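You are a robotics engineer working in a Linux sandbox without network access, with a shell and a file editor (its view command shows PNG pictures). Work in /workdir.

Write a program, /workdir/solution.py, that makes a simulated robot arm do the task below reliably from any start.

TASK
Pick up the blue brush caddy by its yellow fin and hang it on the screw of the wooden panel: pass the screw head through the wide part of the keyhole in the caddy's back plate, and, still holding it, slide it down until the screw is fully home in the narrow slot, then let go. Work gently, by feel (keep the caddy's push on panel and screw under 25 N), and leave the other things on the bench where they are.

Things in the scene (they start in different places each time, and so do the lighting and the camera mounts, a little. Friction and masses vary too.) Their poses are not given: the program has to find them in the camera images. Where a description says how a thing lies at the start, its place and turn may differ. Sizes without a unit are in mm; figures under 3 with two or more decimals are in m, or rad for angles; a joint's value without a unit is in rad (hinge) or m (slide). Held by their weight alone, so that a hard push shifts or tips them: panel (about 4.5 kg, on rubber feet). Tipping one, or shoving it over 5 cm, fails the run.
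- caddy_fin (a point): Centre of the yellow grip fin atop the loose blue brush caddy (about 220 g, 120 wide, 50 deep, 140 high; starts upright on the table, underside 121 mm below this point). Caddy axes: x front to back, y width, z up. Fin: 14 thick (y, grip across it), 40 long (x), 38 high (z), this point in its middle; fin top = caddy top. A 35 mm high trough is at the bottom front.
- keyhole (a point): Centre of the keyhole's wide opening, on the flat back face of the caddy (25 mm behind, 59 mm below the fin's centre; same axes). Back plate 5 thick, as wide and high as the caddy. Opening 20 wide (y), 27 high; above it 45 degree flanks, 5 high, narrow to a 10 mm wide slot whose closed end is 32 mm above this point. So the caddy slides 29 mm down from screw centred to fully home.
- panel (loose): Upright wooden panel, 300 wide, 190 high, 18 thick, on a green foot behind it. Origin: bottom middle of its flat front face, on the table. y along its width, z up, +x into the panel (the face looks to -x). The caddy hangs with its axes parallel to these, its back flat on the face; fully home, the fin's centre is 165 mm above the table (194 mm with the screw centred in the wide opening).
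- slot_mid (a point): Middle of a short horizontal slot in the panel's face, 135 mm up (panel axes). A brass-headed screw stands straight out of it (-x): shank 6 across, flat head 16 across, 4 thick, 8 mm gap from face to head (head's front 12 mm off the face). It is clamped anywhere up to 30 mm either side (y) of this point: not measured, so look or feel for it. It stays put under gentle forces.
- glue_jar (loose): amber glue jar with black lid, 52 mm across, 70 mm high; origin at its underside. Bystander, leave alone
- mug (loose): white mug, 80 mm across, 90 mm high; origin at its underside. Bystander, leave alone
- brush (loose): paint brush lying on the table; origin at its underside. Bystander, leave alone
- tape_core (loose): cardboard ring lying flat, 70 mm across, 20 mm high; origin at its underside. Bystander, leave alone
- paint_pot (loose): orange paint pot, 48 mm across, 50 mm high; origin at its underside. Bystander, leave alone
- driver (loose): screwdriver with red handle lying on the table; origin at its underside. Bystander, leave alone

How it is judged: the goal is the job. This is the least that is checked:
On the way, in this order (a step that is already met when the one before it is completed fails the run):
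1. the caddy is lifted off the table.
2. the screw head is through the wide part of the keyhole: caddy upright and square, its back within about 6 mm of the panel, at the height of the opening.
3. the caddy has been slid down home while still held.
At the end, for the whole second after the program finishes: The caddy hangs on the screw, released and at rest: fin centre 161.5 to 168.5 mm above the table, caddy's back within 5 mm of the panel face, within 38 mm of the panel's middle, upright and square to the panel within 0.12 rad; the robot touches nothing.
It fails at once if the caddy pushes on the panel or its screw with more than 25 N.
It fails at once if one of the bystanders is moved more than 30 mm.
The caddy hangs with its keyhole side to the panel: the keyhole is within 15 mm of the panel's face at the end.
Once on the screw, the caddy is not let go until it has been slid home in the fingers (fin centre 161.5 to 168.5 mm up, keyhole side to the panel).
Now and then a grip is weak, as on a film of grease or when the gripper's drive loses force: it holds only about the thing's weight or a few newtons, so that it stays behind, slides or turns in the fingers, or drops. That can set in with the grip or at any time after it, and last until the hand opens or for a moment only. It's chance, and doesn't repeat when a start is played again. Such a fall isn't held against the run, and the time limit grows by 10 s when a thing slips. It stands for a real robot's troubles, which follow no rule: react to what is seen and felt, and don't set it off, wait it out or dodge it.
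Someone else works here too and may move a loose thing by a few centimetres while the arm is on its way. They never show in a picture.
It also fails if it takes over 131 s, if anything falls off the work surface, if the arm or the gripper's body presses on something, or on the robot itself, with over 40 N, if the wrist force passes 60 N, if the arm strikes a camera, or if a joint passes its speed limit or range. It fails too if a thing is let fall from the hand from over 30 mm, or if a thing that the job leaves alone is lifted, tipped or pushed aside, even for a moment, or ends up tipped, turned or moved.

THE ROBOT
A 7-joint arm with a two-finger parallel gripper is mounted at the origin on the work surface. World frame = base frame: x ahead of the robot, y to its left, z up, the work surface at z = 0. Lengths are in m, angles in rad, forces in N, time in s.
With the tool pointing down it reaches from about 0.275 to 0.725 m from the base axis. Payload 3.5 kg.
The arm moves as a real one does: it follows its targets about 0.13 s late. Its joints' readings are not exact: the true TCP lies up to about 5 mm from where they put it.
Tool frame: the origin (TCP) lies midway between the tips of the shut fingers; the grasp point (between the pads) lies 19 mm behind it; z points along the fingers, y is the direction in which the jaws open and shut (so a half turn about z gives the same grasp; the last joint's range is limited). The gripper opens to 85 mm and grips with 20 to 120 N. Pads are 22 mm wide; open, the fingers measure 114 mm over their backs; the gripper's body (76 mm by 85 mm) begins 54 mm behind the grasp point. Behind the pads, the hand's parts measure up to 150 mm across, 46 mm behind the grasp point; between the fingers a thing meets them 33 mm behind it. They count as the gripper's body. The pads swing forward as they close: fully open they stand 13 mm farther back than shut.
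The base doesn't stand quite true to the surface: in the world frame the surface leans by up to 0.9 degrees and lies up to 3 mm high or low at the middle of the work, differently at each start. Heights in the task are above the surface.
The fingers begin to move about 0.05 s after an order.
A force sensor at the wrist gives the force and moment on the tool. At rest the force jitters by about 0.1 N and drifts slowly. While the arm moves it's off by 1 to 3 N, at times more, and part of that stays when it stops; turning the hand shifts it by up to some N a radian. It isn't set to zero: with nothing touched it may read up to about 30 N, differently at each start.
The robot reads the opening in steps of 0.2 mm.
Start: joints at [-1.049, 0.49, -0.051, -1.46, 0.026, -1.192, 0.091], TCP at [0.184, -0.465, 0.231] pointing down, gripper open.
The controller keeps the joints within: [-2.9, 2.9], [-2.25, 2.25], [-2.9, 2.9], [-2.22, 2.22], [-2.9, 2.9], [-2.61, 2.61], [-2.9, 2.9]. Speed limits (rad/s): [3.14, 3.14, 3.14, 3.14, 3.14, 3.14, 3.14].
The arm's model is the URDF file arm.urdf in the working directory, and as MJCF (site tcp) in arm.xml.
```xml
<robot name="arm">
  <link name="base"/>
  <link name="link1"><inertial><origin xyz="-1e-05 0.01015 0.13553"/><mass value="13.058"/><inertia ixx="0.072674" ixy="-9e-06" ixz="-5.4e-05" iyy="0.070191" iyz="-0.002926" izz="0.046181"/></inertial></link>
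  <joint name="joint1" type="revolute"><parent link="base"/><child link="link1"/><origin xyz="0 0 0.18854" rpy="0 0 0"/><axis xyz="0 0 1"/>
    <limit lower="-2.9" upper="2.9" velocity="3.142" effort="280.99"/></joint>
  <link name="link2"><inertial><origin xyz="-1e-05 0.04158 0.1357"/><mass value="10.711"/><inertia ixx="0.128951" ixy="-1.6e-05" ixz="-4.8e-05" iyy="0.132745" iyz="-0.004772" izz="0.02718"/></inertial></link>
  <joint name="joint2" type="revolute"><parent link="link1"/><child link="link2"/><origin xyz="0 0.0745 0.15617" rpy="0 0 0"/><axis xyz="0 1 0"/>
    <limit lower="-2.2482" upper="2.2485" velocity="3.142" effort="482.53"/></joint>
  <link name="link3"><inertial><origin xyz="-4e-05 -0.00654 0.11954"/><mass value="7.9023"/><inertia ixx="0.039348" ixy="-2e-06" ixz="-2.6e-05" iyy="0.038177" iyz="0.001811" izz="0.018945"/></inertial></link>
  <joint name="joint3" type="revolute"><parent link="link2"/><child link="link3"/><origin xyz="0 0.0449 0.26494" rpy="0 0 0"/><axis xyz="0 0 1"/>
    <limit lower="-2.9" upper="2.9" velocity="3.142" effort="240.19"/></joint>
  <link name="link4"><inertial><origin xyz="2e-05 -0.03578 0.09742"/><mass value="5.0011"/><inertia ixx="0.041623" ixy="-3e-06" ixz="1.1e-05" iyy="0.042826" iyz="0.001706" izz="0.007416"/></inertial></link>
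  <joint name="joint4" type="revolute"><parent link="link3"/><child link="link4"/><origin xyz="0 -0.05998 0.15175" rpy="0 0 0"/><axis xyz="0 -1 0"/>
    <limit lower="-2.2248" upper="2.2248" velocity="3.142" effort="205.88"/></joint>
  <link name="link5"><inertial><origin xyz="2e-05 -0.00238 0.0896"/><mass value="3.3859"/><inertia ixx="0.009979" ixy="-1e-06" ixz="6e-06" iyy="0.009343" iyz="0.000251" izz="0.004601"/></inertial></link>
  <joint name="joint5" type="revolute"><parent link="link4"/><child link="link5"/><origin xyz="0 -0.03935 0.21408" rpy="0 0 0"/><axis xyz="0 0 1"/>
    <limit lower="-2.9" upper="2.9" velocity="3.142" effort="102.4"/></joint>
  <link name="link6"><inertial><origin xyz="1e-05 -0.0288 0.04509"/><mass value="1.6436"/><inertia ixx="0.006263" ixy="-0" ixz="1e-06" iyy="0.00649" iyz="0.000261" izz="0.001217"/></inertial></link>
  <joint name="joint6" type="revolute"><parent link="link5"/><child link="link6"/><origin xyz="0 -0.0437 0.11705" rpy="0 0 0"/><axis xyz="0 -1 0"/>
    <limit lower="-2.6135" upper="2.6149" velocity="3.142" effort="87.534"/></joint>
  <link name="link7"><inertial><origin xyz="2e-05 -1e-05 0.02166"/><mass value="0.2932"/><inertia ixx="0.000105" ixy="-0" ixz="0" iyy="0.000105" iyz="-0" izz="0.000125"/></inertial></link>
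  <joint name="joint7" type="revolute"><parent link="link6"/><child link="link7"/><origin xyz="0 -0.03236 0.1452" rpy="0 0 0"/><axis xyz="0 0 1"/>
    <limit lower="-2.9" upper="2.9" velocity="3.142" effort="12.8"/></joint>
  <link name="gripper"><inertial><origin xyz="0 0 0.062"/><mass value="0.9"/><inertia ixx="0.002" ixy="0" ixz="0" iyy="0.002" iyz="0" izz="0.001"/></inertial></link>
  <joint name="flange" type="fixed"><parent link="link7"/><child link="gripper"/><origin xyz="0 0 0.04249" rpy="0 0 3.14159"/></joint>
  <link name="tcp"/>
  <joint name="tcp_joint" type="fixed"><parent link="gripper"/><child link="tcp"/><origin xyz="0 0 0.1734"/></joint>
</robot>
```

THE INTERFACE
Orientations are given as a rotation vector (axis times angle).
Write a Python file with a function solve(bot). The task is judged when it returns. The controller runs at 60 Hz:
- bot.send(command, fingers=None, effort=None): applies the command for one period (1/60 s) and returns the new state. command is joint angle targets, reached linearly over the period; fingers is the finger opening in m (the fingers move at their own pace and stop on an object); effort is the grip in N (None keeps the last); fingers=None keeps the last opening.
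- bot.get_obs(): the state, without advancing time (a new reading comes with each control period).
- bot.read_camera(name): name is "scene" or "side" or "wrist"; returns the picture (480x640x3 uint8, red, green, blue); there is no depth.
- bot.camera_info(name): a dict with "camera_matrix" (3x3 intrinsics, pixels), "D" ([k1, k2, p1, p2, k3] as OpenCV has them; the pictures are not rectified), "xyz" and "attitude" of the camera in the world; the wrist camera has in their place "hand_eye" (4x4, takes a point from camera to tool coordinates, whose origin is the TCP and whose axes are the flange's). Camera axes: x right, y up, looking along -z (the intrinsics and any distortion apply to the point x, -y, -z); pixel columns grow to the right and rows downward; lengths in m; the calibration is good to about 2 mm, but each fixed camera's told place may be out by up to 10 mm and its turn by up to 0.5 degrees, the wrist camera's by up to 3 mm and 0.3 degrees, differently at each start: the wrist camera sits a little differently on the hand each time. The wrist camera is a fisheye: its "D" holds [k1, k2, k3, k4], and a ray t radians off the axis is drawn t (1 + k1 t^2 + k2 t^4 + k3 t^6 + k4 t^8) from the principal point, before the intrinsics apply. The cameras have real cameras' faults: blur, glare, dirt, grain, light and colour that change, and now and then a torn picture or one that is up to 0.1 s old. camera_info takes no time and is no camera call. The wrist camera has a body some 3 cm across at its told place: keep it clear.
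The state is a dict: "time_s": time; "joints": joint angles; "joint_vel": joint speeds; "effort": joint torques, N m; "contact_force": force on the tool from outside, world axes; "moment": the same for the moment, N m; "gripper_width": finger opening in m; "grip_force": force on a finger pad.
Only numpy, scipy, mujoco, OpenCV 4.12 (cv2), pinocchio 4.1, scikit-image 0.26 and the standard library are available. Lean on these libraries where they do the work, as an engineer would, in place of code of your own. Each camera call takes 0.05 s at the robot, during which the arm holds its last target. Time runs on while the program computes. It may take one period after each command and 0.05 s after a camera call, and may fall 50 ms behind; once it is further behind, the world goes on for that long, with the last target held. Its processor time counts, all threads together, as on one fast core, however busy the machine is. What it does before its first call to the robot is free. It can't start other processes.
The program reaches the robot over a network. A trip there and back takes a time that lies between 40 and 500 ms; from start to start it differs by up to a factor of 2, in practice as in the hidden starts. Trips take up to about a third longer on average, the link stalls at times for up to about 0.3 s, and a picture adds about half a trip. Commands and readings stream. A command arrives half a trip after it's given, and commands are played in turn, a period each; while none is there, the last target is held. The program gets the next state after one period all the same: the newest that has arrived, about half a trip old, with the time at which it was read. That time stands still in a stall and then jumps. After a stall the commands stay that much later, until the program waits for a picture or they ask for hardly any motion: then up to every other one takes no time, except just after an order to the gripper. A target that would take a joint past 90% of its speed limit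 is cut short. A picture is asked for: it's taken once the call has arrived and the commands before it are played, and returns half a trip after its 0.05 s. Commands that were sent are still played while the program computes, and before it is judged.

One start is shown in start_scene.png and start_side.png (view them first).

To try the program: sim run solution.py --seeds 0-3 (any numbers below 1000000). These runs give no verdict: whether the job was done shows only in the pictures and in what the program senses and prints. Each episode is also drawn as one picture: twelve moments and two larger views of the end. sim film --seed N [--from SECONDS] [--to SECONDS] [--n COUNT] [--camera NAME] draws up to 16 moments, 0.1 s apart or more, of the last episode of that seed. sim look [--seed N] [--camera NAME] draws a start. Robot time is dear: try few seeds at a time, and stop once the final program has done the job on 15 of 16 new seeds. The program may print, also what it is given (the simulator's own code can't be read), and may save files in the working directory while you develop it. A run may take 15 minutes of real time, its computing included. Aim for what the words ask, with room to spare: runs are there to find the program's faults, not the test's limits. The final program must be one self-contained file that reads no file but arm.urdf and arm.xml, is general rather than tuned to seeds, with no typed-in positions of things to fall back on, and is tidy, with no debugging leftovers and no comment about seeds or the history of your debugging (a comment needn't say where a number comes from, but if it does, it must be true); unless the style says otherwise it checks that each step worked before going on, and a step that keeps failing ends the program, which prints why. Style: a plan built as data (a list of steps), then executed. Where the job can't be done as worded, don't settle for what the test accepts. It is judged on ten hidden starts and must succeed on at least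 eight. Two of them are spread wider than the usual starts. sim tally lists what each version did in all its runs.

```bash
cd /workdir; ls -la; cat arm.xml; sim --help; nproc
```

View /workdir/start_scene.png

View /workdir/start_side.png

```text
total 740
drwxr-xr-x  3 agent agent   4096 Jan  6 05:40 .
drwxr-xr-x 23 root  root    4096 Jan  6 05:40 ..
-rw-r--r--  1 agent agent   3506 Jan  1  1970 arm.urdf
-rw-r--r--  1 agent agent   2442 Jan  1  1970 arm.xml
drwxr-xr-x  2 agent agent   4096 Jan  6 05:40 pics
-rw-r--r--  1 agent agent 416819 Jan  1  1970 start_scene.png
-rw-r--r--  1 agent agent 316805 Jan  1  1970 start_side.png
<mujoco model="arm">
  <compiler angle="radian" eulerseq="XYZ"/>
  <worldbody>
    <body name="link1" pos="0 0 0.18854" euler="0 0 0">
      <joint name="joint1" axis="0 0 1" range="-2.9 2.9" armature="5.53"/>
      <inertial pos="-1e-05 0.01015 0.13553" mass="13.058" fullinertia="0.072674 0.070191 0.046181 -9e-06 -5.4e-05 -0.002926"/>
      <body name="link2" pos="0 0.0745 0.15617" euler="0 0 0">
        <joint name="joint2" axis="0 1 0" range="-2.2482 2.2485" armature="14.5"/>
        <inertial pos="-1e-05 0.04158 0.1357" mass="10.711" fullinertia="0.128951 0.132745 0.02718 -1.6e-05 -4.8e-05 -0.004772"/>
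        <body name="link3" pos="0 0.0449 0.26494" euler="0 0 0">
          <joint name="joint3" axis="0 0 1" range="-2.9 2.9" armature="4.78"/>
          <inertial pos="-4e-05 -0.00654 0.11954" mass="7.9023" fullinertia="0.039348 0.038177 0.018945 -2e-06 -2.6e-05 0.001811"/>
          <body name="link4" pos="0 -0.05998 0.15175" euler="0 0 0">
            <joint name="joint4" axis="0 -1 0" range="-2.2248 2.2248" armature="4.61"/>
            <inertial pos="2e-05 -0.03578 0.09742" mass="5.0011" fullinertia="0.041623 0.042826 0.007416 -3e-06 1.1e-05 0.001706"/>
            <body name="link5" pos="0 -0.03935 0.21408" euler="0 0 0">
              <joint name="joint5" axis="0 0 1" range="-2.9 2.9" armature="0.992"/>
              <inertial pos="2e-05 -0.00238 0.0896" mass="3.3859" fullinertia="0.009979 0.009343 0.004601 -1e-06 6e-06 0.000251"/>
              <body name="link6" pos="0 -0.0437 0.11705" euler="0 0 0">
                <joint name="joint6" axis="0 -1 0" range="-2.6135 2.6149" armature="0.946"/>
                <inertial pos="1e-05 -0.0288 0.04509" mass="1.6436" fullinertia="0.006263 0.00649 0.001217 -0 1e-06 0.000261"/>
                <body name="link7" pos="0 -0.03236 0.1452" euler="0 0 0">
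                  <joint name="joint7" axis="0 0 1" range="-2.9 2.9" armature="0.0614"/>
                  <inertial pos="2e-05 -1e-05 0.02166" mass="0.2932" fullinertia="0.000105 0.000105 0.000125 -0 0 -0"/>
                  <body name="gripper" pos="0 0 0.04249" euler="0 0 3.14159">
                    <inertial pos="0 0 0.062" mass="0.9" diaginertia="0.002 0.002 0.001"/>
                    <site name="tcp" pos="0 0 0.1734"/>
                  </body>
                </body>
              </body>
            </body>
          </body>
        </body>
      </body>
    </body>
  </worldbody>
</mujoco>usage: sim [-h] {run,look,film,tally} ...

positional arguments:
  {run,look,film,tally}

options:
  -h, --help            show this help message and exit
4
```

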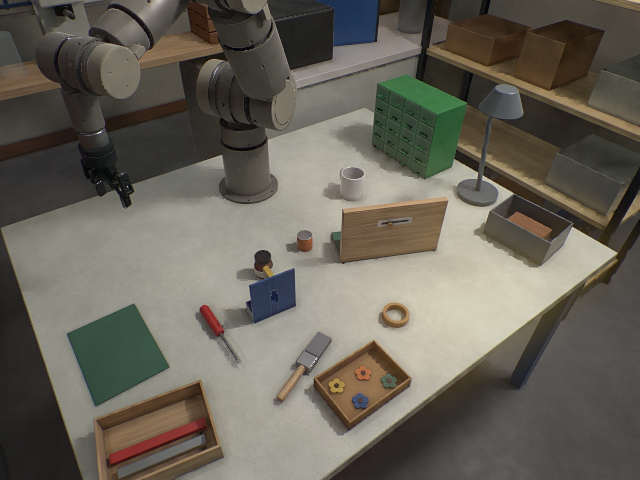

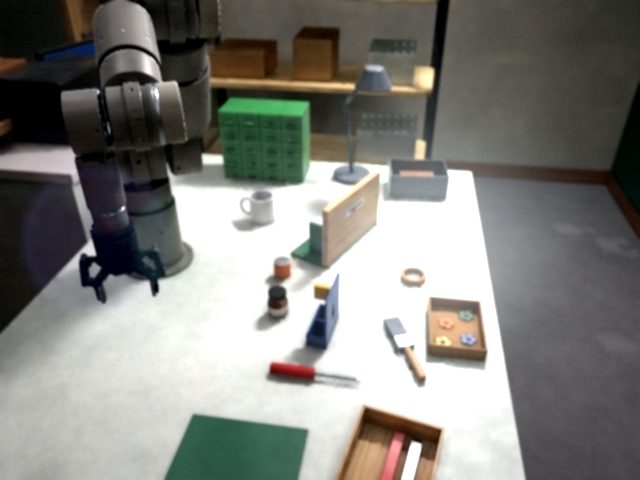

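```bash
cd /workdir; for c in run look film tally; do sim $c --help; done; ls pics; for s in 1 2 3 4 5 6; do sim look --seed $s; done; ls pics; python -c "import sys;print(sys.version)"; python -c "import matplotlib"
```

```text
usage: sim run [-h] [--seeds SEEDS] [--film] program

positional arguments:
  program

options:
  -h, --help     show this help message and exit
  --seeds SEEDS
  --film
usage: sim look [-h] [--seed SEED] [--camera CAMERA]

options:
  -h, --help       show this help message and exit
  --seed SEED
  --camera CAMERA
usage: sim film [-h] [--seed SEED] [--from START] [--to STOP] [--n N]
                [--camera CAMERA]

options:
  -h, --help       show this help message and exit
  --seed SEED
  --from START
  --to STOP
  --n N
  --camera CAMERA
usage: sim tally [-h] [program]

positional arguments:
  program

options:
  -h, --help  show this help message and exit
picture: /workdir/pics/look_1.png
picture: /workdir/pics/look_2.png
picture: /workdir/pics/look_3.png
picture: /workdir/pics/look_4.png
picture: /workdir/pics/look_5.png
picture: /workdir/pics/look_6.png
look_1.png
look_2.png
look_3.png
look_4.png
look_5.png
look_6.png
3.13.15 (main, Aug  5 2026, 12:25:43) [GCC 15.3.0]
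Traceback (most recent call last):
  File "<string>", line 1, in <module>
    import matplotlib
ModuleNotFoundError: No module named 'matplotlib'
```

```bash
cd /workdir; python -c "
import cv2,numpy as np
I=[cv2.imread(f'pics/look_{i}.png') for i in range(1,7)]
print(I[0].shape)
cv2.imwrite('m.png',np.vstack([np.hstack(I[:3]),np.hstack(I[3:])]))"
```

View /workdir/m.png

```text
(480, 640, 3)
```

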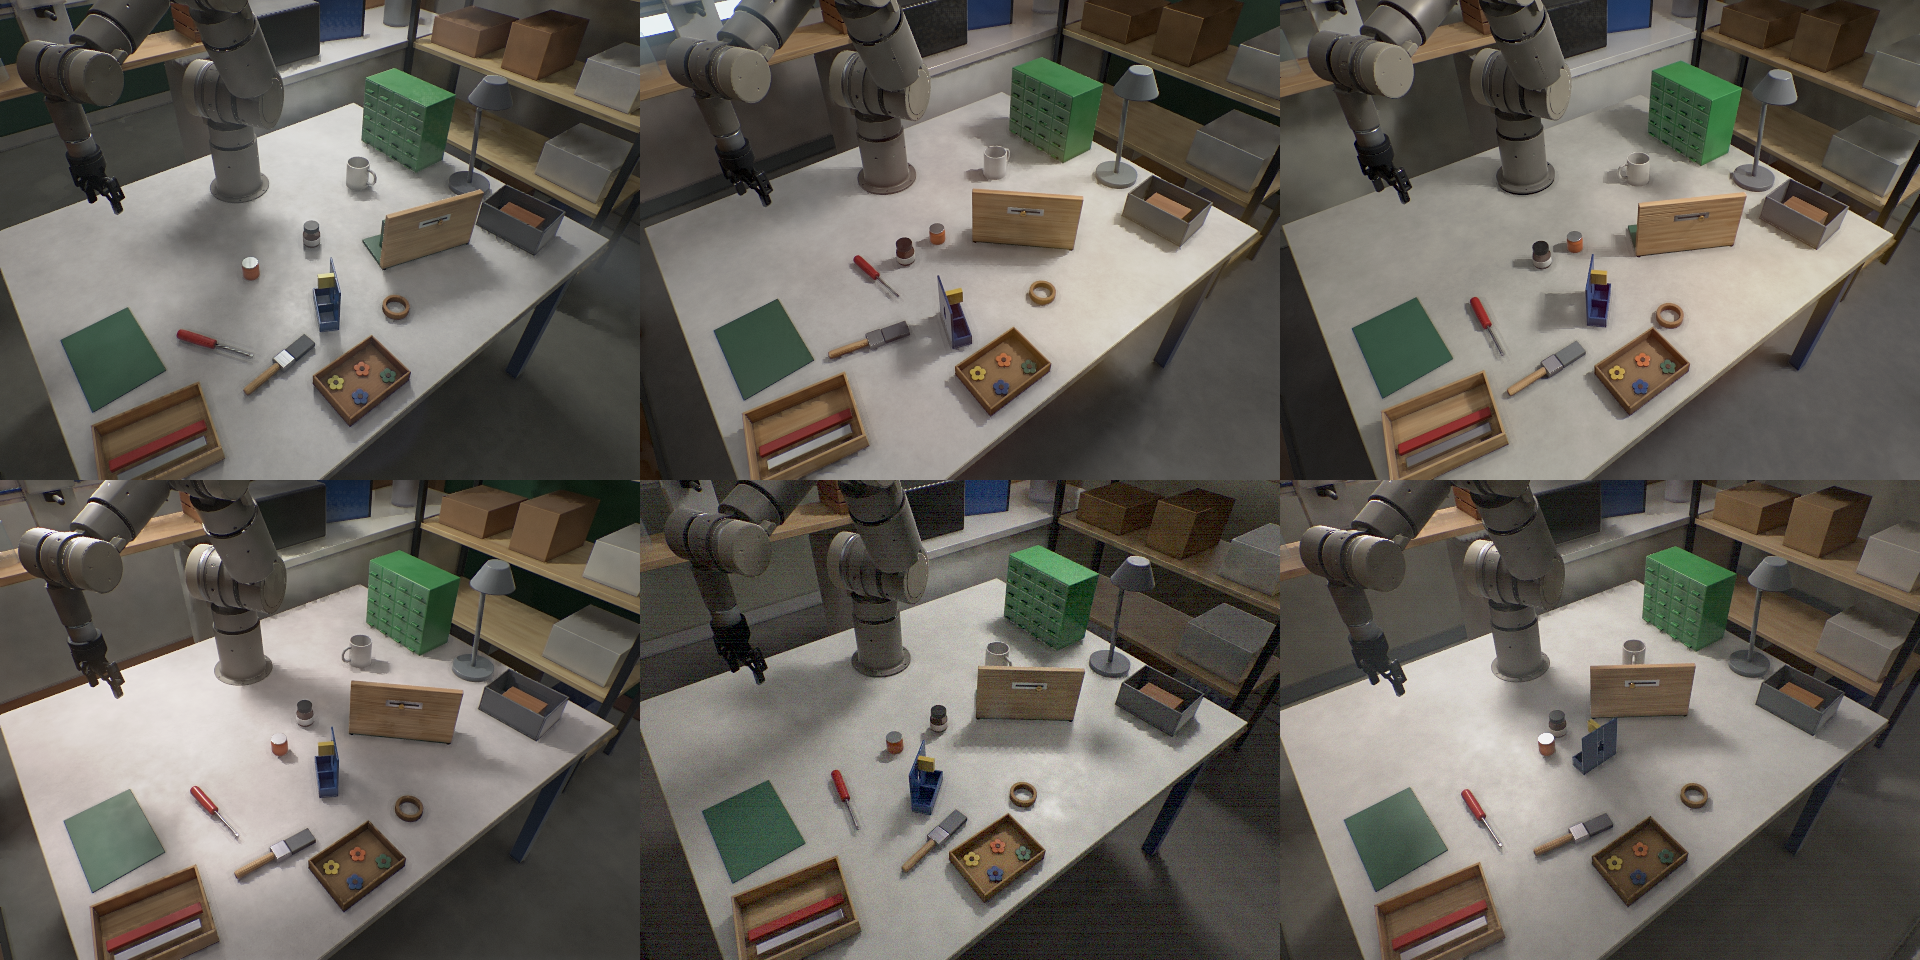

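```bash
cd /workdir; mkdir -p d; cat > p0.py <<'E'
import numpy as np, cv2, pickle, time, os
def solve(bot):
    np.set_printoptions(precision=4,suppress=True)
    o=bot.get_obs(); print(o)
    for n in ('scene','side','wrist'):
        print(n,bot.camera_info(n))
        cv2.imwrite(f'd/p0_{n}.png',bot.read_camera(n)[:,:,::-1]); print(bot.get_obs()['time_s'])
    q=o['joints']
    print([round(bot.send(q)['time_s'],3) for i in range(40)])
    print(os.getcwd(), __file__ if '__file__' in globals() else None)
E
time sim run p0.py --seeds 0
```

```text
seed 0: ran (3.88 s)
  peaks (forces smoothed over 0.04 s; joint_speed as a share of its limit): {'wrist_N': 0.2, 'joint_speed': 0.01}
  printed:
    {'time_s': 0.0, 'joints': array([-1.0485,  0.4899, -0.0489, -1.4666,  0.0267, -1.1923,  0.0911]), 'joint_vel': array([ 0.0005, -0.0009,  0.0001, -0.0006,  0.001 ,  0.0029,  0.0002]), 'effort': array([ -0.41  , -74.5157,  -7.4329,  23.0382,  -1.9915,   0.005 ,
             0.0143]), 'contact_force': array([  4.4443,   8.4643, -14.1727]), 'moment': array([ 0.2669, -0.0186,  0.0692]), 'grip_force': 0.0, 'gripper_width': 0.08541}
    scene {'camera_matrix': array([[460.7467,   0.    , 322.04  ],
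           [  0.    , 460.8867, 240.0533],
           [  0.    ,   0.    ,   1.    ]]), 'D': array([0., 0., 0., 0., 0.]), 'xyz': array([ 1.2247, -0.5936,  0.9755]), 'attitude': array([0.764 , 0.3682, 0.8716])}
    0.3833
    side {'camera_matrix': array([[536.05,   0.  , 319.5 ],
           [  0.  , 536.05, 239.5 ],
           [  0.  ,   0.  ,   1.  ]]), 'D': array([0., 0., 0., 0., 0.]), 'xyz': array([ 0.6824, -1.222 ,  0.8624]), 'attitude': array([1.0068, 0.0723, 0.1453])}
    1.0083
    wrist {'camera_matrix': array([[299.9  ,   0.   , 322.62 ],
           [  0.   , 299.96 , 251.208],
           [  0.   ,   0.   ,   1.   ]]), 'D': array([-0.0225,  0.001 , -0.0017, -0.    ]), 'hand_eye': array([[-0.0002,  0.9573,  0.2891,  0.0733],
           [ 1.    , -0.0002,  0.0011,  0.0213],
           [ 0.0011,  0.2891, -0.9573, -0.1437],
           [ 0.    ,  0.    ,  0.    ,  1.    ]])}
    1.5333
    [1.55, 1.55, 1.558, 1.575, 1.592, 1.608, 1.625, 1.642, 1.658, 1.675, 1.767, 1.783, 1.8, 1.808, 1.817, 1.833, 1.85, 1.867, 1.883, 1.9, 1.917, 1.933, 1.967, 1.983, 2.0, 2.017, 2.033, 2.05, 2.067, 2.067, 2.067, 2.083, 2.1, 2.117, 2.133, 2.15, 2.167, 2.183, 2.2, 2.2]
    /workdir /workdir/p0.py
seed 0 drawn, picture: /workdir/pics/film_1_0.png
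1 run

real	0m6.150s
user	0m0.029s
sys	0m0.000s
```

View /workdir/d/p0_wrist.png

View /workdir/pics/film_1_0.png

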